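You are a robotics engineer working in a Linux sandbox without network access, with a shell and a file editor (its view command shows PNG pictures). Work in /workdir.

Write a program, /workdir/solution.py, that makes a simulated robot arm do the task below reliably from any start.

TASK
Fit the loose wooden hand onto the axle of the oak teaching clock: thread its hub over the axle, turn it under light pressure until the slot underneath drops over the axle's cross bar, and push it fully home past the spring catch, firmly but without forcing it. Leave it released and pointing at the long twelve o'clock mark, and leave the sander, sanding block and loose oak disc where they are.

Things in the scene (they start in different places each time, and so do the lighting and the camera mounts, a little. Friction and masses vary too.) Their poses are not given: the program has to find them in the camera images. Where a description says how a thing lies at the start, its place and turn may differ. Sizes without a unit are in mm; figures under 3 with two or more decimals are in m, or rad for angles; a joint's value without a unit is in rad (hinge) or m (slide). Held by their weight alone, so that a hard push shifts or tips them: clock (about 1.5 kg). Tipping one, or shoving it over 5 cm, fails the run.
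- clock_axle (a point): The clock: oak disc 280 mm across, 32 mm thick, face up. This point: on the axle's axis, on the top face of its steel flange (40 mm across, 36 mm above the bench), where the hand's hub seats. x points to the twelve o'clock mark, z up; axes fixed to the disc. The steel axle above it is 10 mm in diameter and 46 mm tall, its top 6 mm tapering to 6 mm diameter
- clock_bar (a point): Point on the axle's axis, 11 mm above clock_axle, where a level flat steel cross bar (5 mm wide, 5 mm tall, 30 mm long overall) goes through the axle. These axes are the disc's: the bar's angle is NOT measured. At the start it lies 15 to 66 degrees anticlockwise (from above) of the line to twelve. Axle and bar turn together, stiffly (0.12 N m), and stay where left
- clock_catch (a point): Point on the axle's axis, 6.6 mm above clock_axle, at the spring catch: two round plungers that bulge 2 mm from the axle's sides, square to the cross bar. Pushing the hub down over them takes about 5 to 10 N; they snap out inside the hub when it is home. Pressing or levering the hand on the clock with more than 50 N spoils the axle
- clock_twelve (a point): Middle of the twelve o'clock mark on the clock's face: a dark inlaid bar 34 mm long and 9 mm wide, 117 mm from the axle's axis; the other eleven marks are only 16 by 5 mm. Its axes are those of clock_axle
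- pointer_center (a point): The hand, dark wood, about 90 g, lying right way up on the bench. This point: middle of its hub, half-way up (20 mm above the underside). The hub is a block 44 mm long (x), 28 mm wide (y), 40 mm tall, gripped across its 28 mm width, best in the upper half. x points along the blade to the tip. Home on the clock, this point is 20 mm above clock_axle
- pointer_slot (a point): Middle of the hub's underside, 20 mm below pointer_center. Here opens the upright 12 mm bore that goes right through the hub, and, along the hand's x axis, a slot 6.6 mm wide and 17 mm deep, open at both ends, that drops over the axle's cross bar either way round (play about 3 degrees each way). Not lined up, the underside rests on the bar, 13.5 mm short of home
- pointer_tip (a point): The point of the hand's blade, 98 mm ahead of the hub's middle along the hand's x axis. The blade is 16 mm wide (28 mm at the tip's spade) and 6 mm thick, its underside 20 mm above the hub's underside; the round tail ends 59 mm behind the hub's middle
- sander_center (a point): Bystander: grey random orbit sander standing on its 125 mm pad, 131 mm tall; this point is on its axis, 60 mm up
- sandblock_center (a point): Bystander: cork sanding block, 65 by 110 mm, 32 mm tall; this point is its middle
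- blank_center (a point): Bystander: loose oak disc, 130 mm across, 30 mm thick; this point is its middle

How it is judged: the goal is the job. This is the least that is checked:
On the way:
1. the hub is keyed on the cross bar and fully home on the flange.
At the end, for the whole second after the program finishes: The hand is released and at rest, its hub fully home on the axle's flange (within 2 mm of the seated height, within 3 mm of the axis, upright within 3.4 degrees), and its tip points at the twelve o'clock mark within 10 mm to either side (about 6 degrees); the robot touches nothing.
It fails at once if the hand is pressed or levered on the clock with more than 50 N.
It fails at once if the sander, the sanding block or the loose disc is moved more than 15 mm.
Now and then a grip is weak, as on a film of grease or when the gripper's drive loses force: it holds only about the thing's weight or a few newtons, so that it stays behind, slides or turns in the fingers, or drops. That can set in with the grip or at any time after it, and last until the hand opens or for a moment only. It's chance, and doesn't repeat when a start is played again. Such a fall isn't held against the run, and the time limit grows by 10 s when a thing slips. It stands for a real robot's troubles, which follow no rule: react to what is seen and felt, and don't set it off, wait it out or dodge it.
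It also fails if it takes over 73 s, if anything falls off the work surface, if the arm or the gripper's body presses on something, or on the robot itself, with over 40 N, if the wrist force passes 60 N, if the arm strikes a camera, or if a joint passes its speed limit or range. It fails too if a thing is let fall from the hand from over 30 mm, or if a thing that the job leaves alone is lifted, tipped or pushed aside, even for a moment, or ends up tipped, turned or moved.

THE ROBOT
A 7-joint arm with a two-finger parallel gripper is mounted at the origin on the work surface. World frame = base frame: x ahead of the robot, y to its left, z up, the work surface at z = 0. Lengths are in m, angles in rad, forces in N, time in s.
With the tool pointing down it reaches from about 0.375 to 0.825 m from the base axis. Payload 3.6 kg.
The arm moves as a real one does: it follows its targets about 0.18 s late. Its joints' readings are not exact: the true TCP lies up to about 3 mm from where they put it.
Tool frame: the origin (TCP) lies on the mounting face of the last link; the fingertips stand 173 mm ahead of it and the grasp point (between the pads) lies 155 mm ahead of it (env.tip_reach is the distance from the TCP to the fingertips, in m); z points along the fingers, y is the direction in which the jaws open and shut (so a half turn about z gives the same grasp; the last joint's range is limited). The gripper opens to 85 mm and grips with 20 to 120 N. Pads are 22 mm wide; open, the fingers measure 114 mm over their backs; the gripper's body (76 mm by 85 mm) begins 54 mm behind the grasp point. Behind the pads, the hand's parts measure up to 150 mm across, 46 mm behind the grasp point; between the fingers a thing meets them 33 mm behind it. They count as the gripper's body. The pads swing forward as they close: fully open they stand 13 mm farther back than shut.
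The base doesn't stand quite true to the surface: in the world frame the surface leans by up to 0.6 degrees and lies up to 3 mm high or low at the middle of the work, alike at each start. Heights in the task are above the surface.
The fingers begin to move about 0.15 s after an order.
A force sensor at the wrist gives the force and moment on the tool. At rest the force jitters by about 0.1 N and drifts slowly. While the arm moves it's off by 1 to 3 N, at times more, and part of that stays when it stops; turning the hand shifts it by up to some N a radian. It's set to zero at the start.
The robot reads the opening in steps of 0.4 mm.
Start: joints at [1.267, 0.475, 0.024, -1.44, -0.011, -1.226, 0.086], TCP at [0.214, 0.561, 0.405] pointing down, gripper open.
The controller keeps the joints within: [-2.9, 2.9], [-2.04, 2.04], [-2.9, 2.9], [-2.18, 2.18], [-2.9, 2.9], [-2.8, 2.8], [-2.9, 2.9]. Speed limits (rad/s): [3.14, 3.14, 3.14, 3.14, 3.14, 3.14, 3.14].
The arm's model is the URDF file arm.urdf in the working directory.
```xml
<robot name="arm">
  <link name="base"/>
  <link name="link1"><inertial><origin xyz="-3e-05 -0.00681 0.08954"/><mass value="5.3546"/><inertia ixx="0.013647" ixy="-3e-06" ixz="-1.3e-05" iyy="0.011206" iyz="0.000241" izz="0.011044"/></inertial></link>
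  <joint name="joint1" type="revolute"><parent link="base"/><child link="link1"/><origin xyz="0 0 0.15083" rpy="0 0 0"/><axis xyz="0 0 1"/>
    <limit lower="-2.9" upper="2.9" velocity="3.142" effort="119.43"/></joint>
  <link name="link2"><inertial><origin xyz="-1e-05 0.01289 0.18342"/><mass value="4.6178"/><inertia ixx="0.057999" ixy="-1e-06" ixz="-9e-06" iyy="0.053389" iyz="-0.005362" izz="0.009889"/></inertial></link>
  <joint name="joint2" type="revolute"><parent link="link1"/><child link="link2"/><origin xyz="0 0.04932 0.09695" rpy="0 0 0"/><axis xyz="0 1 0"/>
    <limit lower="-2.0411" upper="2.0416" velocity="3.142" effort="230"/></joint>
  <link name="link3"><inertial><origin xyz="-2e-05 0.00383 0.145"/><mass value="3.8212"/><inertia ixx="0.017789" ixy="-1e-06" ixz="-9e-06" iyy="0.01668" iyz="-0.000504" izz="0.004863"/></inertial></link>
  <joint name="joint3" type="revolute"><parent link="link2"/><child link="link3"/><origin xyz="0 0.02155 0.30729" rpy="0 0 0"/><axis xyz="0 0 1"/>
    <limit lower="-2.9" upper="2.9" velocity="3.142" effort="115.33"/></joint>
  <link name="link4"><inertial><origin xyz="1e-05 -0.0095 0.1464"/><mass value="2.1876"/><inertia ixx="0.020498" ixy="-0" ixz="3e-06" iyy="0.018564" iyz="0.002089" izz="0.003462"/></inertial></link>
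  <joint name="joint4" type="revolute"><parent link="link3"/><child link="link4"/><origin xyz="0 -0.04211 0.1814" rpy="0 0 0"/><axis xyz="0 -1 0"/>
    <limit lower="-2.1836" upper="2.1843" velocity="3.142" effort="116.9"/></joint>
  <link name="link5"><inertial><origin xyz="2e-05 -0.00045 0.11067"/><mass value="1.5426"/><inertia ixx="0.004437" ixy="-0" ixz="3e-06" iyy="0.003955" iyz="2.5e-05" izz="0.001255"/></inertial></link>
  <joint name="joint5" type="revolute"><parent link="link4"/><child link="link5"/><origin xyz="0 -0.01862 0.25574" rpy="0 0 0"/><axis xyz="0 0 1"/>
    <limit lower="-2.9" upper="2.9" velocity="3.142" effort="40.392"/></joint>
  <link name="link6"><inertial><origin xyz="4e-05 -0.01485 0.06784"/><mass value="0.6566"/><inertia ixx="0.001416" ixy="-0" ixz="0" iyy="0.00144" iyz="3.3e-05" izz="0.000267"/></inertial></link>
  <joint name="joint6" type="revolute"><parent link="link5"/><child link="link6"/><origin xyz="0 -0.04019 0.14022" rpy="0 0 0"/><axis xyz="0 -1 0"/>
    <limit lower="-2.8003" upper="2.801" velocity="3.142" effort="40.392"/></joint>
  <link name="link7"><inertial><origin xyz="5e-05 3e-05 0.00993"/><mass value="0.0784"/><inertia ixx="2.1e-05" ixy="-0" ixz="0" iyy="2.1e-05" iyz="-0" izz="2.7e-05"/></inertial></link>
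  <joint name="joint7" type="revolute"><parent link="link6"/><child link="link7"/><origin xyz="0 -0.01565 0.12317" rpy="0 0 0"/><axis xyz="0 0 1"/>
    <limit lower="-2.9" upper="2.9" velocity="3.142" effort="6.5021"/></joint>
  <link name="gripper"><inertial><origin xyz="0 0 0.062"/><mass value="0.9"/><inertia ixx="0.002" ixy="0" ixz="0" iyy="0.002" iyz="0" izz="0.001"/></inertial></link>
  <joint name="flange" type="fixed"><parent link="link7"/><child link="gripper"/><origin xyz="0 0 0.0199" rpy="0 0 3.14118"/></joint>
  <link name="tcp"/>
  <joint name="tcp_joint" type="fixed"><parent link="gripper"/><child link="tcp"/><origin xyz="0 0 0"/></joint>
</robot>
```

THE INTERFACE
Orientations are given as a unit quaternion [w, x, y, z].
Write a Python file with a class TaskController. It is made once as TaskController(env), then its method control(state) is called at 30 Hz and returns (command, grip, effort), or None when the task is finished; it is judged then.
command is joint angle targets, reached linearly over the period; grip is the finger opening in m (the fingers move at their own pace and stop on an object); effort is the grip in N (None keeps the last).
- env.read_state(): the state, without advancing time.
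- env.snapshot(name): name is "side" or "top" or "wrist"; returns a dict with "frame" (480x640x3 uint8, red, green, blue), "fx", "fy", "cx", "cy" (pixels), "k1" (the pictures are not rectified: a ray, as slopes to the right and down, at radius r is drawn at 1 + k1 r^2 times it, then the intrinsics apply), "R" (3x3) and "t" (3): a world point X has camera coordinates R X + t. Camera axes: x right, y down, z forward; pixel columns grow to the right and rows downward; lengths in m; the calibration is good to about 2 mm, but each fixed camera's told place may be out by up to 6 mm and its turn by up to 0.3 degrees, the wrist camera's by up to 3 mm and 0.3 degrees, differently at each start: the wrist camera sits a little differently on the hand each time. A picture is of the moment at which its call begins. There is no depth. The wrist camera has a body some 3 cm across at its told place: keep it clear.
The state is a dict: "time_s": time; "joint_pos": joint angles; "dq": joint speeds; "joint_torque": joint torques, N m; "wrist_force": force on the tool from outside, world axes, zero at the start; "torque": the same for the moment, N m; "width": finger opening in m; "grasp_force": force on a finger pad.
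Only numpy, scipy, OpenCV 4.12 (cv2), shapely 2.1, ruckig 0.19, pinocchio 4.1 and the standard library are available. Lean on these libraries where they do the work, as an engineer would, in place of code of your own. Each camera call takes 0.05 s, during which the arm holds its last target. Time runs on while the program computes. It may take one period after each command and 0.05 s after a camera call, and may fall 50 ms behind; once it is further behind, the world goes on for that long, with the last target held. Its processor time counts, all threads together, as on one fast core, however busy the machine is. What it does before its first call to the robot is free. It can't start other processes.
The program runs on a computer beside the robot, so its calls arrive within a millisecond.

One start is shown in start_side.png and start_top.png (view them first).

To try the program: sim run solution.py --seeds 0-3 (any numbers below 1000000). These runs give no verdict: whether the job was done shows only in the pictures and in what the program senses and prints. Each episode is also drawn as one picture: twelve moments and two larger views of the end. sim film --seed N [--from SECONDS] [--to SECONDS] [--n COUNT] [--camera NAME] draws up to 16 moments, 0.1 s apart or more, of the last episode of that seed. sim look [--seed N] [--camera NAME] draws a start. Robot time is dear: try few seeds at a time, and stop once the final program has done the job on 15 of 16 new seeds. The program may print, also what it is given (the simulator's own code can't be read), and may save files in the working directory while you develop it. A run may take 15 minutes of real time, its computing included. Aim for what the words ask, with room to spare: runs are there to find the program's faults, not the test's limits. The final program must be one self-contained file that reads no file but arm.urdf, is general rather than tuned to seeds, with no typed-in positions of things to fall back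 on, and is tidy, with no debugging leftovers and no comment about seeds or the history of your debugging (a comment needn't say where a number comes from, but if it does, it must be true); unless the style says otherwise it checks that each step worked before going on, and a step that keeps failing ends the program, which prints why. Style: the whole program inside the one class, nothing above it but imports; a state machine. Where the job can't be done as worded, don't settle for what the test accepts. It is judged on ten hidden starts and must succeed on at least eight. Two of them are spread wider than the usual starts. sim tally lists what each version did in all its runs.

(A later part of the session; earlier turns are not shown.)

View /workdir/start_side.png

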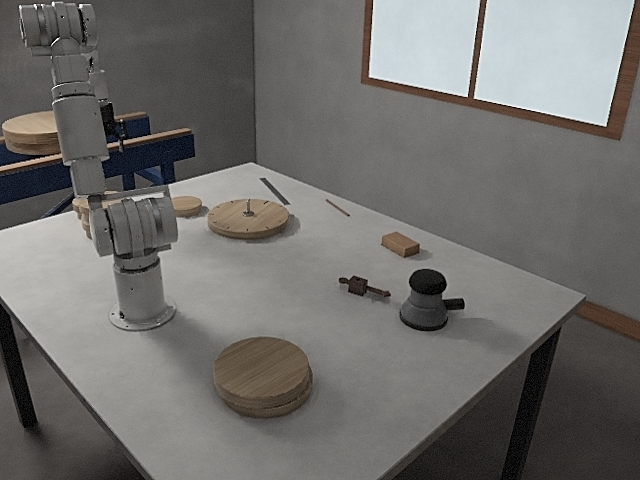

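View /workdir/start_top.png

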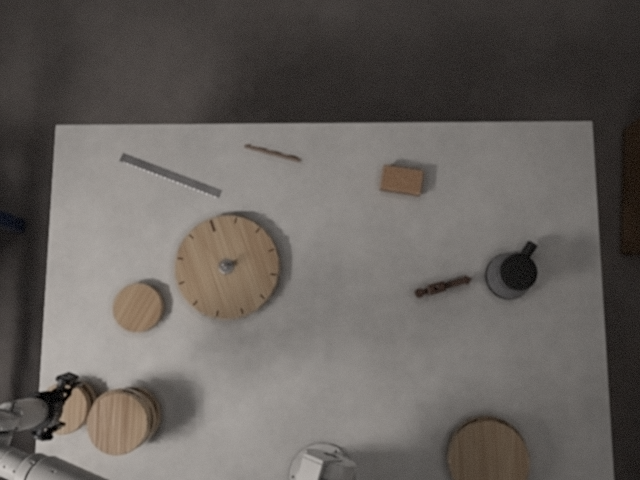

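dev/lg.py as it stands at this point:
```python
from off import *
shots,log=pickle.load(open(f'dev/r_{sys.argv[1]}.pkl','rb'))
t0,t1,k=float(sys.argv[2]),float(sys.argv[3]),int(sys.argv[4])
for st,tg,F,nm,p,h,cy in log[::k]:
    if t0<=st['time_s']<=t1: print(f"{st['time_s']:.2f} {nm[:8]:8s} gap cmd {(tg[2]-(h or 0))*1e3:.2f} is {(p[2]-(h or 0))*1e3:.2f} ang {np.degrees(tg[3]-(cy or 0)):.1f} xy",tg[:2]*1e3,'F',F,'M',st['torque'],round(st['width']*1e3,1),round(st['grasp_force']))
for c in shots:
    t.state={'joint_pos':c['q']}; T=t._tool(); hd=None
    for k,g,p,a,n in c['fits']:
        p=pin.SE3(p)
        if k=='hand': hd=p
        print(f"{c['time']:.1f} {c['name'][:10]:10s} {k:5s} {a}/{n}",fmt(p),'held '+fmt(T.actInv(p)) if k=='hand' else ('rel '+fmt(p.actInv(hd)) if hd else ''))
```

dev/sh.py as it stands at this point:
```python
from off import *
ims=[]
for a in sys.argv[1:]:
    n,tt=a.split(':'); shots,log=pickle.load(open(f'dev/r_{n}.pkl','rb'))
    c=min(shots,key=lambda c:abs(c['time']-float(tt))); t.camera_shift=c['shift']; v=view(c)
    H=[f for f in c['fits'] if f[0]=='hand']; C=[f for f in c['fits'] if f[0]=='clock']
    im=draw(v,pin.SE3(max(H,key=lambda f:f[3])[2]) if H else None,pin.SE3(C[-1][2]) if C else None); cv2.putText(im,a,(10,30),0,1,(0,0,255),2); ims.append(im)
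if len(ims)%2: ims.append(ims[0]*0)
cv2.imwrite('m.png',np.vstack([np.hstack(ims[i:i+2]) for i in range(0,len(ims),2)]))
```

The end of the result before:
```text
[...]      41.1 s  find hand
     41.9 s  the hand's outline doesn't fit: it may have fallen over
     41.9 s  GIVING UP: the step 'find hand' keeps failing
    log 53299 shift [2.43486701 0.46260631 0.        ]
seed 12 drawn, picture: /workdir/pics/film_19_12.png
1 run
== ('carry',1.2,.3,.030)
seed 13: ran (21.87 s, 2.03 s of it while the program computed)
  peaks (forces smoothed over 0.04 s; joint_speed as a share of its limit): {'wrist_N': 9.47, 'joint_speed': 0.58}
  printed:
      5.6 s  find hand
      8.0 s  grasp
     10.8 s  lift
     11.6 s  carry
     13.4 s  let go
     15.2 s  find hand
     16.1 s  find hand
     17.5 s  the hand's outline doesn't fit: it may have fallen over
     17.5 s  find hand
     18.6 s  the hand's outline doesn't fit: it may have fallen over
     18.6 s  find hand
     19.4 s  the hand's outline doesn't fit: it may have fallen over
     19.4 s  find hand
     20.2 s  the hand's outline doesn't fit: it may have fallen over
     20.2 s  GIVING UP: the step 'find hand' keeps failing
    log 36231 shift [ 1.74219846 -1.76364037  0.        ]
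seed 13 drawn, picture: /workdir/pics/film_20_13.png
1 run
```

```bash
cd /workdir; python3 dev/lg.py 53299 31.8 35.5 3 | cut -c1-150; python3 dev/lg.py 36231 12.4 14 2 | cut -c1-150|head -24; python3 dev/sh.py 53299:19.6 53299:36 53299:38.5 36231:15 36231:16 36231:17.3
```

View /workdir/m.png

```text
31.84 align    gap cmd 60.00 is 60.28 ang 74.9 xy [459.08 214.02] F [ 0.13 -0.57 -1.15] M [ 0.03 -0.   -0.  ] 26.7 71
31.94 align    gap cmd 60.00 is 60.09 ang 74.9 xy [459.08 214.02] F [ 0.11 -0.65 -1.03] M [0.02 0.02 0.01] 26.7 71
32.09 thread   gap cmd 60.36 is 60.34 ang 74.9 xy [459.27 213.77] F [-0.02 -0.41 -0.74] M [ 0.01 -0.    0.  ] 26.7 71
32.19 thread   gap cmd 59.53 is 60.33 ang 74.9 xy [459.27 213.77] F [0. 0. 0.] M [0.01 0.02 0.01] 26.7 71
32.29 thread   gap cmd 57.03 is 60.23 ang 74.9 xy [459.27 213.77] F [-0.01 -0.04  0.11] M [ 0.01 -0.    0.02] 26.7 71
32.39 thread   gap cmd 54.53 is 59.31 ang 74.9 xy [459.27 213.77] F [-0.08 -0.01 -0.28] M [-0.01  0.03 -0.  ] 26.7 71
32.49 thread   gap cmd 52.03 is 57.78 ang 74.9 xy [459.27 213.77] F [-0.25 -0.57 -0.66] M [-0.04  0.02  0.02] 26.7 71
32.59 thread   gap cmd 49.53 is 55.55 ang 74.9 xy [459.27 213.77] F [ 0.24  0.41 -0.34] M [-0.01 -0.02 -0.01] 26.7 71
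32.69 thread   gap cmd 47.73 is 52.70 ang 74.9 xy [459.27 213.77] F [-0.29  0.55  0.05] M [-0.    0.    0.02] 26.7 71
32.79 thread   gap cmd 46.93 is 50.08 ang 74.9 xy [459.27 213.77] F [-0.53  0.25 -0.38] M [-0.   -0.02  0.02] 26.7 71
32.89 thread   gap cmd 46.13 is 48.36 ang 74.9 xy [459.27 213.77] F [-0.19  0.18 -0.6 ] M [-0.01 -0.02  0.01] 26.7 71
32.99 thread   gap cmd 45.33 is 47.22 ang 74.9 xy [459.27 213.77] F [-0.24  0.19 -0.44] M [-0.02 -0.02  0.01] 26.7 71
33.09 thread   gap cmd 44.53 is 46.30 ang 74.9 xy [459.27 213.77] F [-0.29 -0.2  -0.36] M [0.   0.01 0.03] 26.7 71
33.19 thread   gap cmd 43.73 is 45.44 ang 74.9 xy [459.27 213.77] F [ 0.04 -0.11 -0.41] M [0.   0.   0.01] 26.7 71
33.29 thread   gap cmd 42.93 is 44.61 ang 74.9 xy [459.27 213.77] F [-0.1  -0.05 -0.39] M [-0.01 -0.02 -0.01] 26.7 71
33.39 thread   gap cmd 42.13 is 43.79 ang 74.9 xy [459.27 213.77] F [-0.29  0.13 -0.43] M [-0.02 -0.01  0.01] 26.7 71
33.49 thread   gap cmd 41.33 is 42.98 ang 74.9 xy [459.27 213.77] F [-0.35  0.22 -0.33] M [-0.01 -0.01  0.01] 26.7 71
33.59 thread   gap cmd 40.53 is 42.17 ang 74.9 xy [459.27 213.77] F [-0.21  0.17 -0.67] M [-0.01 -0.   -0.01] 26.7 71
33.69 thread   gap cmd 39.73 is 41.36 ang 74.9 xy [459.27 213.77] F [-0.09  0.39 -0.49] M [-0.02 -0.02  0.  ] 26.7 71
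33.79 thread   gap cmd 38.93 is 40.63 ang 74.9 xy [459.27 213.77] F [ 0.29 -0.04  0.48] M [-0.01  0.01 -0.  ] 30.0 0
33.89 thread   gap cmd 38.13 is 39.89 ang 74.9 xy [459.27 213.77] F [ 0.36 -0.17  0.85] M [-0.    0.01 -0.01] 30.0 0
33.99 thread   gap cmd 37.00 is 39.03 ang 74.9 xy [459.27 213.77] F [-0.19  0.03  0.96] M [0.01 0.01 0.01] 30.0 0
34.09 thread   gap cmd 38.16 is 38.49 ang 74.9 xy [459.27 213.77] F [-0.3   0.01  5.83] M [-0.08  0.24  0.02] 24.5 46
34.19 thread   gap cmd 38.16 is 39.35 ang 74.9 xy [459.27 213.77] F [ 4.94 -0.24 17.5 ] M [ 0.   -0.98 -0.02] 9.7 32
34.29 thread   gap cmd 38.16 is 39.12 ang 74.9 xy [459.27 213.77] F [ 3.94 -3.97 15.51] M [-1.01 -1.25 -0.11] 0.0 11
34.39 let go   gap cmd 38.16 is 39.34 ang 74.9 xy [459.27 213.77] F [ 2.97 -2.76 11.77] M [-0.48 -0.48  0.01] -0.0 5
34.49 let go   gap cmd 38.16 is 39.36 ang 74.9 xy [459.27 213.77] F [ 2.69 -3.   11.45] M [-0.61 -0.54  0.02] -0.0 5
34.59 let go   gap cmd 38.16 is 39.53 ang 74.9 xy [459.27 213.77] F [ 6.56 -4.86 13.01] M [-1.23 -1.84 -0.  ] 5.8 7
34.69 let go   gap cmd 38.16 is 39.45 ang 74.9 xy [459.27 213.77] F [ 6.97 -4.3  14.75] M [-0.53 -0.81 -0.01] 20.6 6
34.79 let go   gap cmd 38.16 is 38.42 ang 74.9 xy [459.27 213.77] F [ 2.55 -1.26  3.25] M [0.07 0.04 0.  ] 35.7 0
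34.89 let go   gap cmd 38.16 is 38.21 ang 74.9 xy [459.27 213.77] F [-0.1   0.32  1.26] M [0.09 0.05 0.03] 49.5 0
34.99 let go   gap cmd 38.21 is 38.16 ang 74.9 xy [459.27 213.77] F [-0.1  -0.01  1.21] M [ 0.   -0.01 -0.  ] 49.8 0
35.09 let go   gap cmd 41.32 is 38.12 ang 74.9 xy [459.27 213.77] F [-0.13 -0.15  0.83] M [-0.01 -0.03  0.04] 49.8 0
35.19 let go   gap cmd 52.71 is 38.10 ang 74.9 xy [459.27 213.77] F [-0.13 -0.06  0.46] M [0.   0.   0.03] 49.8 0
35.29 let go   gap cmd 67.62 is 40.34 ang 74.9 xy [459.27 213.77] F [-0.84 -0.67 -0.32] M [ 0.   -0.01  0.  ] 49.8 0
35.39 let go   gap cmd 82.57 is 51.37 ang 74.9 xy [459.27 213.77] F [-0.54 -0.61 -0.06] M [ 0.02 -0.03  0.01] 49.8 0
35.49 let go   gap cmd 94.46 is 65.76 ang 74.9 xy [459.27 213.77] F [0.38 0.4  1.01] M [-0.01 -0.01  0.01] 49.8 0
2.2 measure cl clock 100/100 [460.16 215.74  36.35] [ -0.12   0.41 -16.39] 
3.5 measure cl clock 83/100 [459.85 215.65  36.46] [ -0.07   0.45 -16.36] 
5.4 measure cl clock 84/100 [461.43 212.53  36.46] [ -0.03   0.32 -16.36] 
7.3 find hand  hand  80/100 [ 492.56 -139.15   -0.46] [-0.07  0.71  4.86] held [  -2.27   -2.74 -200.32] [-0.06  0.74 -0.01]
9.1 grasp      hand  94/100 [ 492.09 -138.83    0.01] [0.34 1.04 4.88] held [ -0.54   1.61 -29.84] [0.34 1.06 0.18]
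9.8 grasp      hand  91/100 [ 492.08 -138.86   -0.02] [0.26 1.03 4.88] held [ -0.39   0.25 -29.53] [0.25 0.99 0.02]
10.8 grasp      hand  90/100 [ 492.41 -139.2    -0.41] [0.   0.82 4.82] held [ -0.53  -0.29 -29.96] [ 0.01  0.85 -0.04]
11.6 lift       hand  79/100 [ 491.81 -139.13    0.77] [0.   1.98 4.9 ] held [  0.38  -0.39 -40.86] [-0.04  1.82  0.03]
13.4 let go     hand  83/100 [ 492.73 -138.95   -0.27] [0.09 0.51 4.77] held [   0.1    -0.32 -102.07] [ 0.08  0.49 -0.15]
14.6 grasp      hand  92/100 [ 492.37 -138.86   -0.04] [0.23 1.07 4.82] held [ -1.06  -0.01 -30.21] [0.24 1.12 0.01]
15.6 grasp      hand  89/100 [ 493.35 -139.5    -0.43] [0.   0.72 4.77] held [ -0.64  -0.29 -30.38] [ 0.05  0.87 -0.02]
16.4 lift       hand  91/100 [ 491.38 -139.28   10.47] [0.   1.35 4.72] held [ -0.86  -0.27 -30.47] [-0.02  1.26 -0.05]
19.6 align      hand  88/100 [458.6  212.23  94.25] [ 0.    3.37 58.72] held [ -1.91  -0.31 -32.75] [0.02 3.41 0.03]
19.6 align      clock 75/100 [459.05 213.31  36.42] [ -0.08   0.46 -16.37] rel [-0.59 -1.24 57.82] [-0.42  3.18 75.06]
21.8 set down   hand  83/100 [ 490.06 -139.89   96.47] [0.   3.61 4.72] held [ -2.    -0.26 -33.09] [ 0.02  3.65 -0.04]
25.8 let go     hand  83/100 [ 490.61 -139.81   -0.23] [0.04 0.45 4.88] held [ -1.71  -0.87 -92.63] [0.03 0.42 0.02]
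26.9 grasp      hand  91/100 [ 490.24 -139.55   -0.04] [0.43 1.1  4.91] held [ -0.84   0.54 -30.2 ] [0.43 1.15 0.06]
27.9 grasp      hand  92/100 [ 491.25 -140.48   -0.36] [0.   0.82 4.86] held [ -0.61  -0.32 -30.34] [0.04 0.98 0.04]
28.7 lift       hand  90/100 [ 489.42 -140.29   10.55] [0.   1.12 4.9 ] held [ -0.63  -0.35 -30.4 ] [-0.03  1.03  0.07]
32.0 align      hand  92/100 [458.99 213.37  96.8 ] [ 0.    1.06 58.61] held [ -0.58  -0.29 -30.07] [0.   1.1  0.05]
32.0 align      clock 75/100 [459.05 213.32  36.39] [ -0.05   0.45 -16.37] rel [-0.54 -0.02 60.41] [-0.42  0.89 74.97]
36.2 let go     hand  24/100 [457.24 215.58  81.37] [ 1.52 -1.26 56.81] held [  0.51   2.35 -82.97] [ 1.51 -1.29 -1.8 ]
36.2 let go     hand  20/100 [457.25 213.27  97.31] [ 1.51  3.4  57.84] held [ -1.46   1.13 -67.02] [ 1.5   3.37 -0.77]
37.2 find hand  hand  47/100 [469.16 207.45  13.57] [ -1.85 -10.65  19.4 ] held [   0.85   -9.99 -186.26] [ -1.85 -10.67 -39.14]
37.2 find hand  hand  59/100 [458.53 213.13  44.61] [ 0.49  4.01 15.03] held [   0.13    2.05 -155.23] [  0.49   3.99 -43.51]
38.9 find hand  hand  35/100 [465.76 222.24   2.47] [  7.21 -10.01  12.44] held [   8.82    6.95 -198.01] [ 7.19 -9.99 -2.55]
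38.9 find hand  hand  57/100 [458.73 213.01  44.66] [ 0.09  3.68 15.27] held [  -0.35   -0.13 -155.81] [0.08 3.7  0.28]
40.0 find hand  hand  48/100 [468.   216.41  13.2 ] [ -2.4  -13.94  13.91] held [   4.72   -0.83 -186.89] [ -2.41 -13.93  -1.12]
40.0 find hand  hand  54/100 [458.79 212.87  44.7 ] [-0.12  3.63 15.29] held [  -5.09   -1.86 -155.38] [-0.14  3.64  0.26]
41.1 find hand  hand  35/100 [466.42 221.4    9.32] [  9.01 -12.54  13.41] held [   6.59    4.54 -190.27] [  9.02 -12.59  -1.54]
41.1 find hand  hand  55/100 [458.81 212.91  44.76] [-0.06  3.63 15.29] held [  -2.99   -1.69 -154.83] [-0.06  3.58  0.34]
41.9 find hand  hand  37/100 [465.69 221.18   1.97] [ 5.01 -9.85 12.48] held [   5.96    4.06 -198.02] [ 5.   -9.86 -2.52]
41.9 find hand  hand  56/100 [458.73 212.86  44.75] [-0.1   3.78 15.31] held [  -2.91   -2.17 -155.24] [-0.11  3.78  0.31]
12.45 carry    gap cmd 60.00 is 54.95 ang -153.8 xy [ 460.78 -206.76] F [-0.52  0.25 -0.5 ] M [ 0.    0.02 -0.01] 26.7 70
12.52 carry    gap cmd 60.00 is 57.54 ang -153.8 xy [ 461.14 -204.  ] F [-0.06  0.27 -0.82] M [-0.01  0.02  0.  ] 26.7 70
12.58 carry    gap cmd 60.00 is 58.69 ang -153.8 xy [ 462.09 -196.66] F [-0.06  0.1  -1.24] M [ 0.   -0.01 -0.01] 26.7 70
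12.65 carry    gap cmd 60.00 is 59.35 ang -153.8 xy [ 463.7  -184.16] F [-0.04 -0.11 -1.47] M [-0.01  0.01 -0.01] 26.7 70
12.72 carry    gap cmd 60.00 is 60.50 ang -153.8 xy [ 465.78 -168.11] F [-0.51 -0.79 -1.36] M [-0.11  0.05 -0.01] 26.7 70
12.78 carry    gap cmd 60.00 is 61.10 ang -153.8 xy [ 468.   -150.88] F [-0.03 -0.46 -1.38] M [-0.1  -0.02 -0.03] 26.7 70
12.85 carry    gap cmd 60.00 is 61.30 ang -153.8 xy [ 470.08 -134.84] F [-0.05  0.1  -1.68] M [-0.1   0.04 -0.02] 26.7 70
12.92 carry    gap cmd 60.00 is 62.46 ang -153.8 xy [ 471.69 -122.34] F [ 0.63  0.04 -1.5 ] M [-0.02 -0.05 -0.02] 26.7 70
12.98 carry    gap cmd 60.00 is 62.24 ang -153.8 xy [ 472.64 -115.01] F [ 0.11  1.27 -0.4 ] M [ 0.   -0.01 -0.02] 26.7 70
13.05 carry    gap cmd 60.00 is 61.96 ang -153.8 xy [ 473.   -112.25] F [-0.65 -0.46 -0.03] M [ 0.04  0.04 -0.01] 30.0 0
13.12 carry    gap cmd 60.00 is 62.02 ang -153.8 xy [ 473.05 -111.86] F [0.45 0.22 0.7 ] M [ 0.22 -0.07 -0.02] 30.0 0
13.18 carry    gap cmd 60.00 is 62.21 ang -153.7 xy [ 473.06 -111.79] F [-0.25 -0.06 -0.1 ] M [ 0.03  0.03 -0.01] 30.0 0
13.25 carry    gap cmd 60.00 is 62.28 ang -153.1 xy [ 473.12 -111.33] F [-0.37  0.33  0.21] M [ 0.05  0.02 -0.  ] 30.0 0
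13.32 carry    gap cmd 60.00 is 62.00 ang -151.5 xy [ 473.28 -110.09] F [-0.32  0.2   0.05] M [ 0.02  0.01 -0.01] 28.5 0
13.38 let go   gap cmd 60.00 is 61.79 ang -150.2 xy [ 473.4  -109.11] F [-0.59 -0.01  0.05] M [-0.02  0.06 -0.  ] 19.1 0
13.45 let go   gap cmd 60.00 is 60.45 ang -150.2 xy [ 473.4  -109.11] F [-0.41 -0.38 -0.95] M [-0.   -0.02 -0.01] 9.0 0
13.52 let go   gap cmd 60.00 is 59.83 ang -150.2 xy [ 473.4  -109.11] F [-0.41 -0.24 -0.67] M [ 0.01 -0.   -0.01] 0.4 0
13.58 let go   gap cmd 60.00 is 59.60 ang -150.2 xy [ 473.4  -109.11] F [-0.41 -0.16 -0.65] M [ 0.01 -0.01 -0.  ] 6.1 0
13.65 let go   gap cmd 60.00 is 59.55 ang -150.2 xy [ 473.4  -109.11] F [-0.3  -0.25 -0.8 ] M [ 0.01 -0.   -0.01] 15.9 0
13.72 let go   gap cmd 60.00 is 59.62 ang -150.2 xy [ 473.4  -109.11] F [-0.23 -0.06 -0.12] M [-0.01  0.02 -0.02] 26.0 0
13.78 let go   gap cmd 60.00 is 59.72 ang -150.2 xy [ 473.4  -109.11] F [-0.05  0.07 -0.09] M [ 0.01 -0.02 -0.  ] 36.1 0
13.85 let go   gap cmd 60.00 is 59.81 ang -150.2 xy [ 473.4  -109.11] F [-0.02  0.05 -0.16] M [ 0.01  0.01 -0.  ] 45.8 0
13.92 let go   gap cmd 60.00 is 59.89 ang -150.2 xy [ 473.4  -109.11] F [-0.26  0.08 -0.16] M [-0.01 -0.02 -0.01] 49.8 0
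13.98 let go   gap cmd 60.05 is 59.94 ang -150.2 xy [ 473.4  -109.11] F [-0.35  0.05 -0.27] M [-0.02  0.02 -0.01] 49.8 0
```

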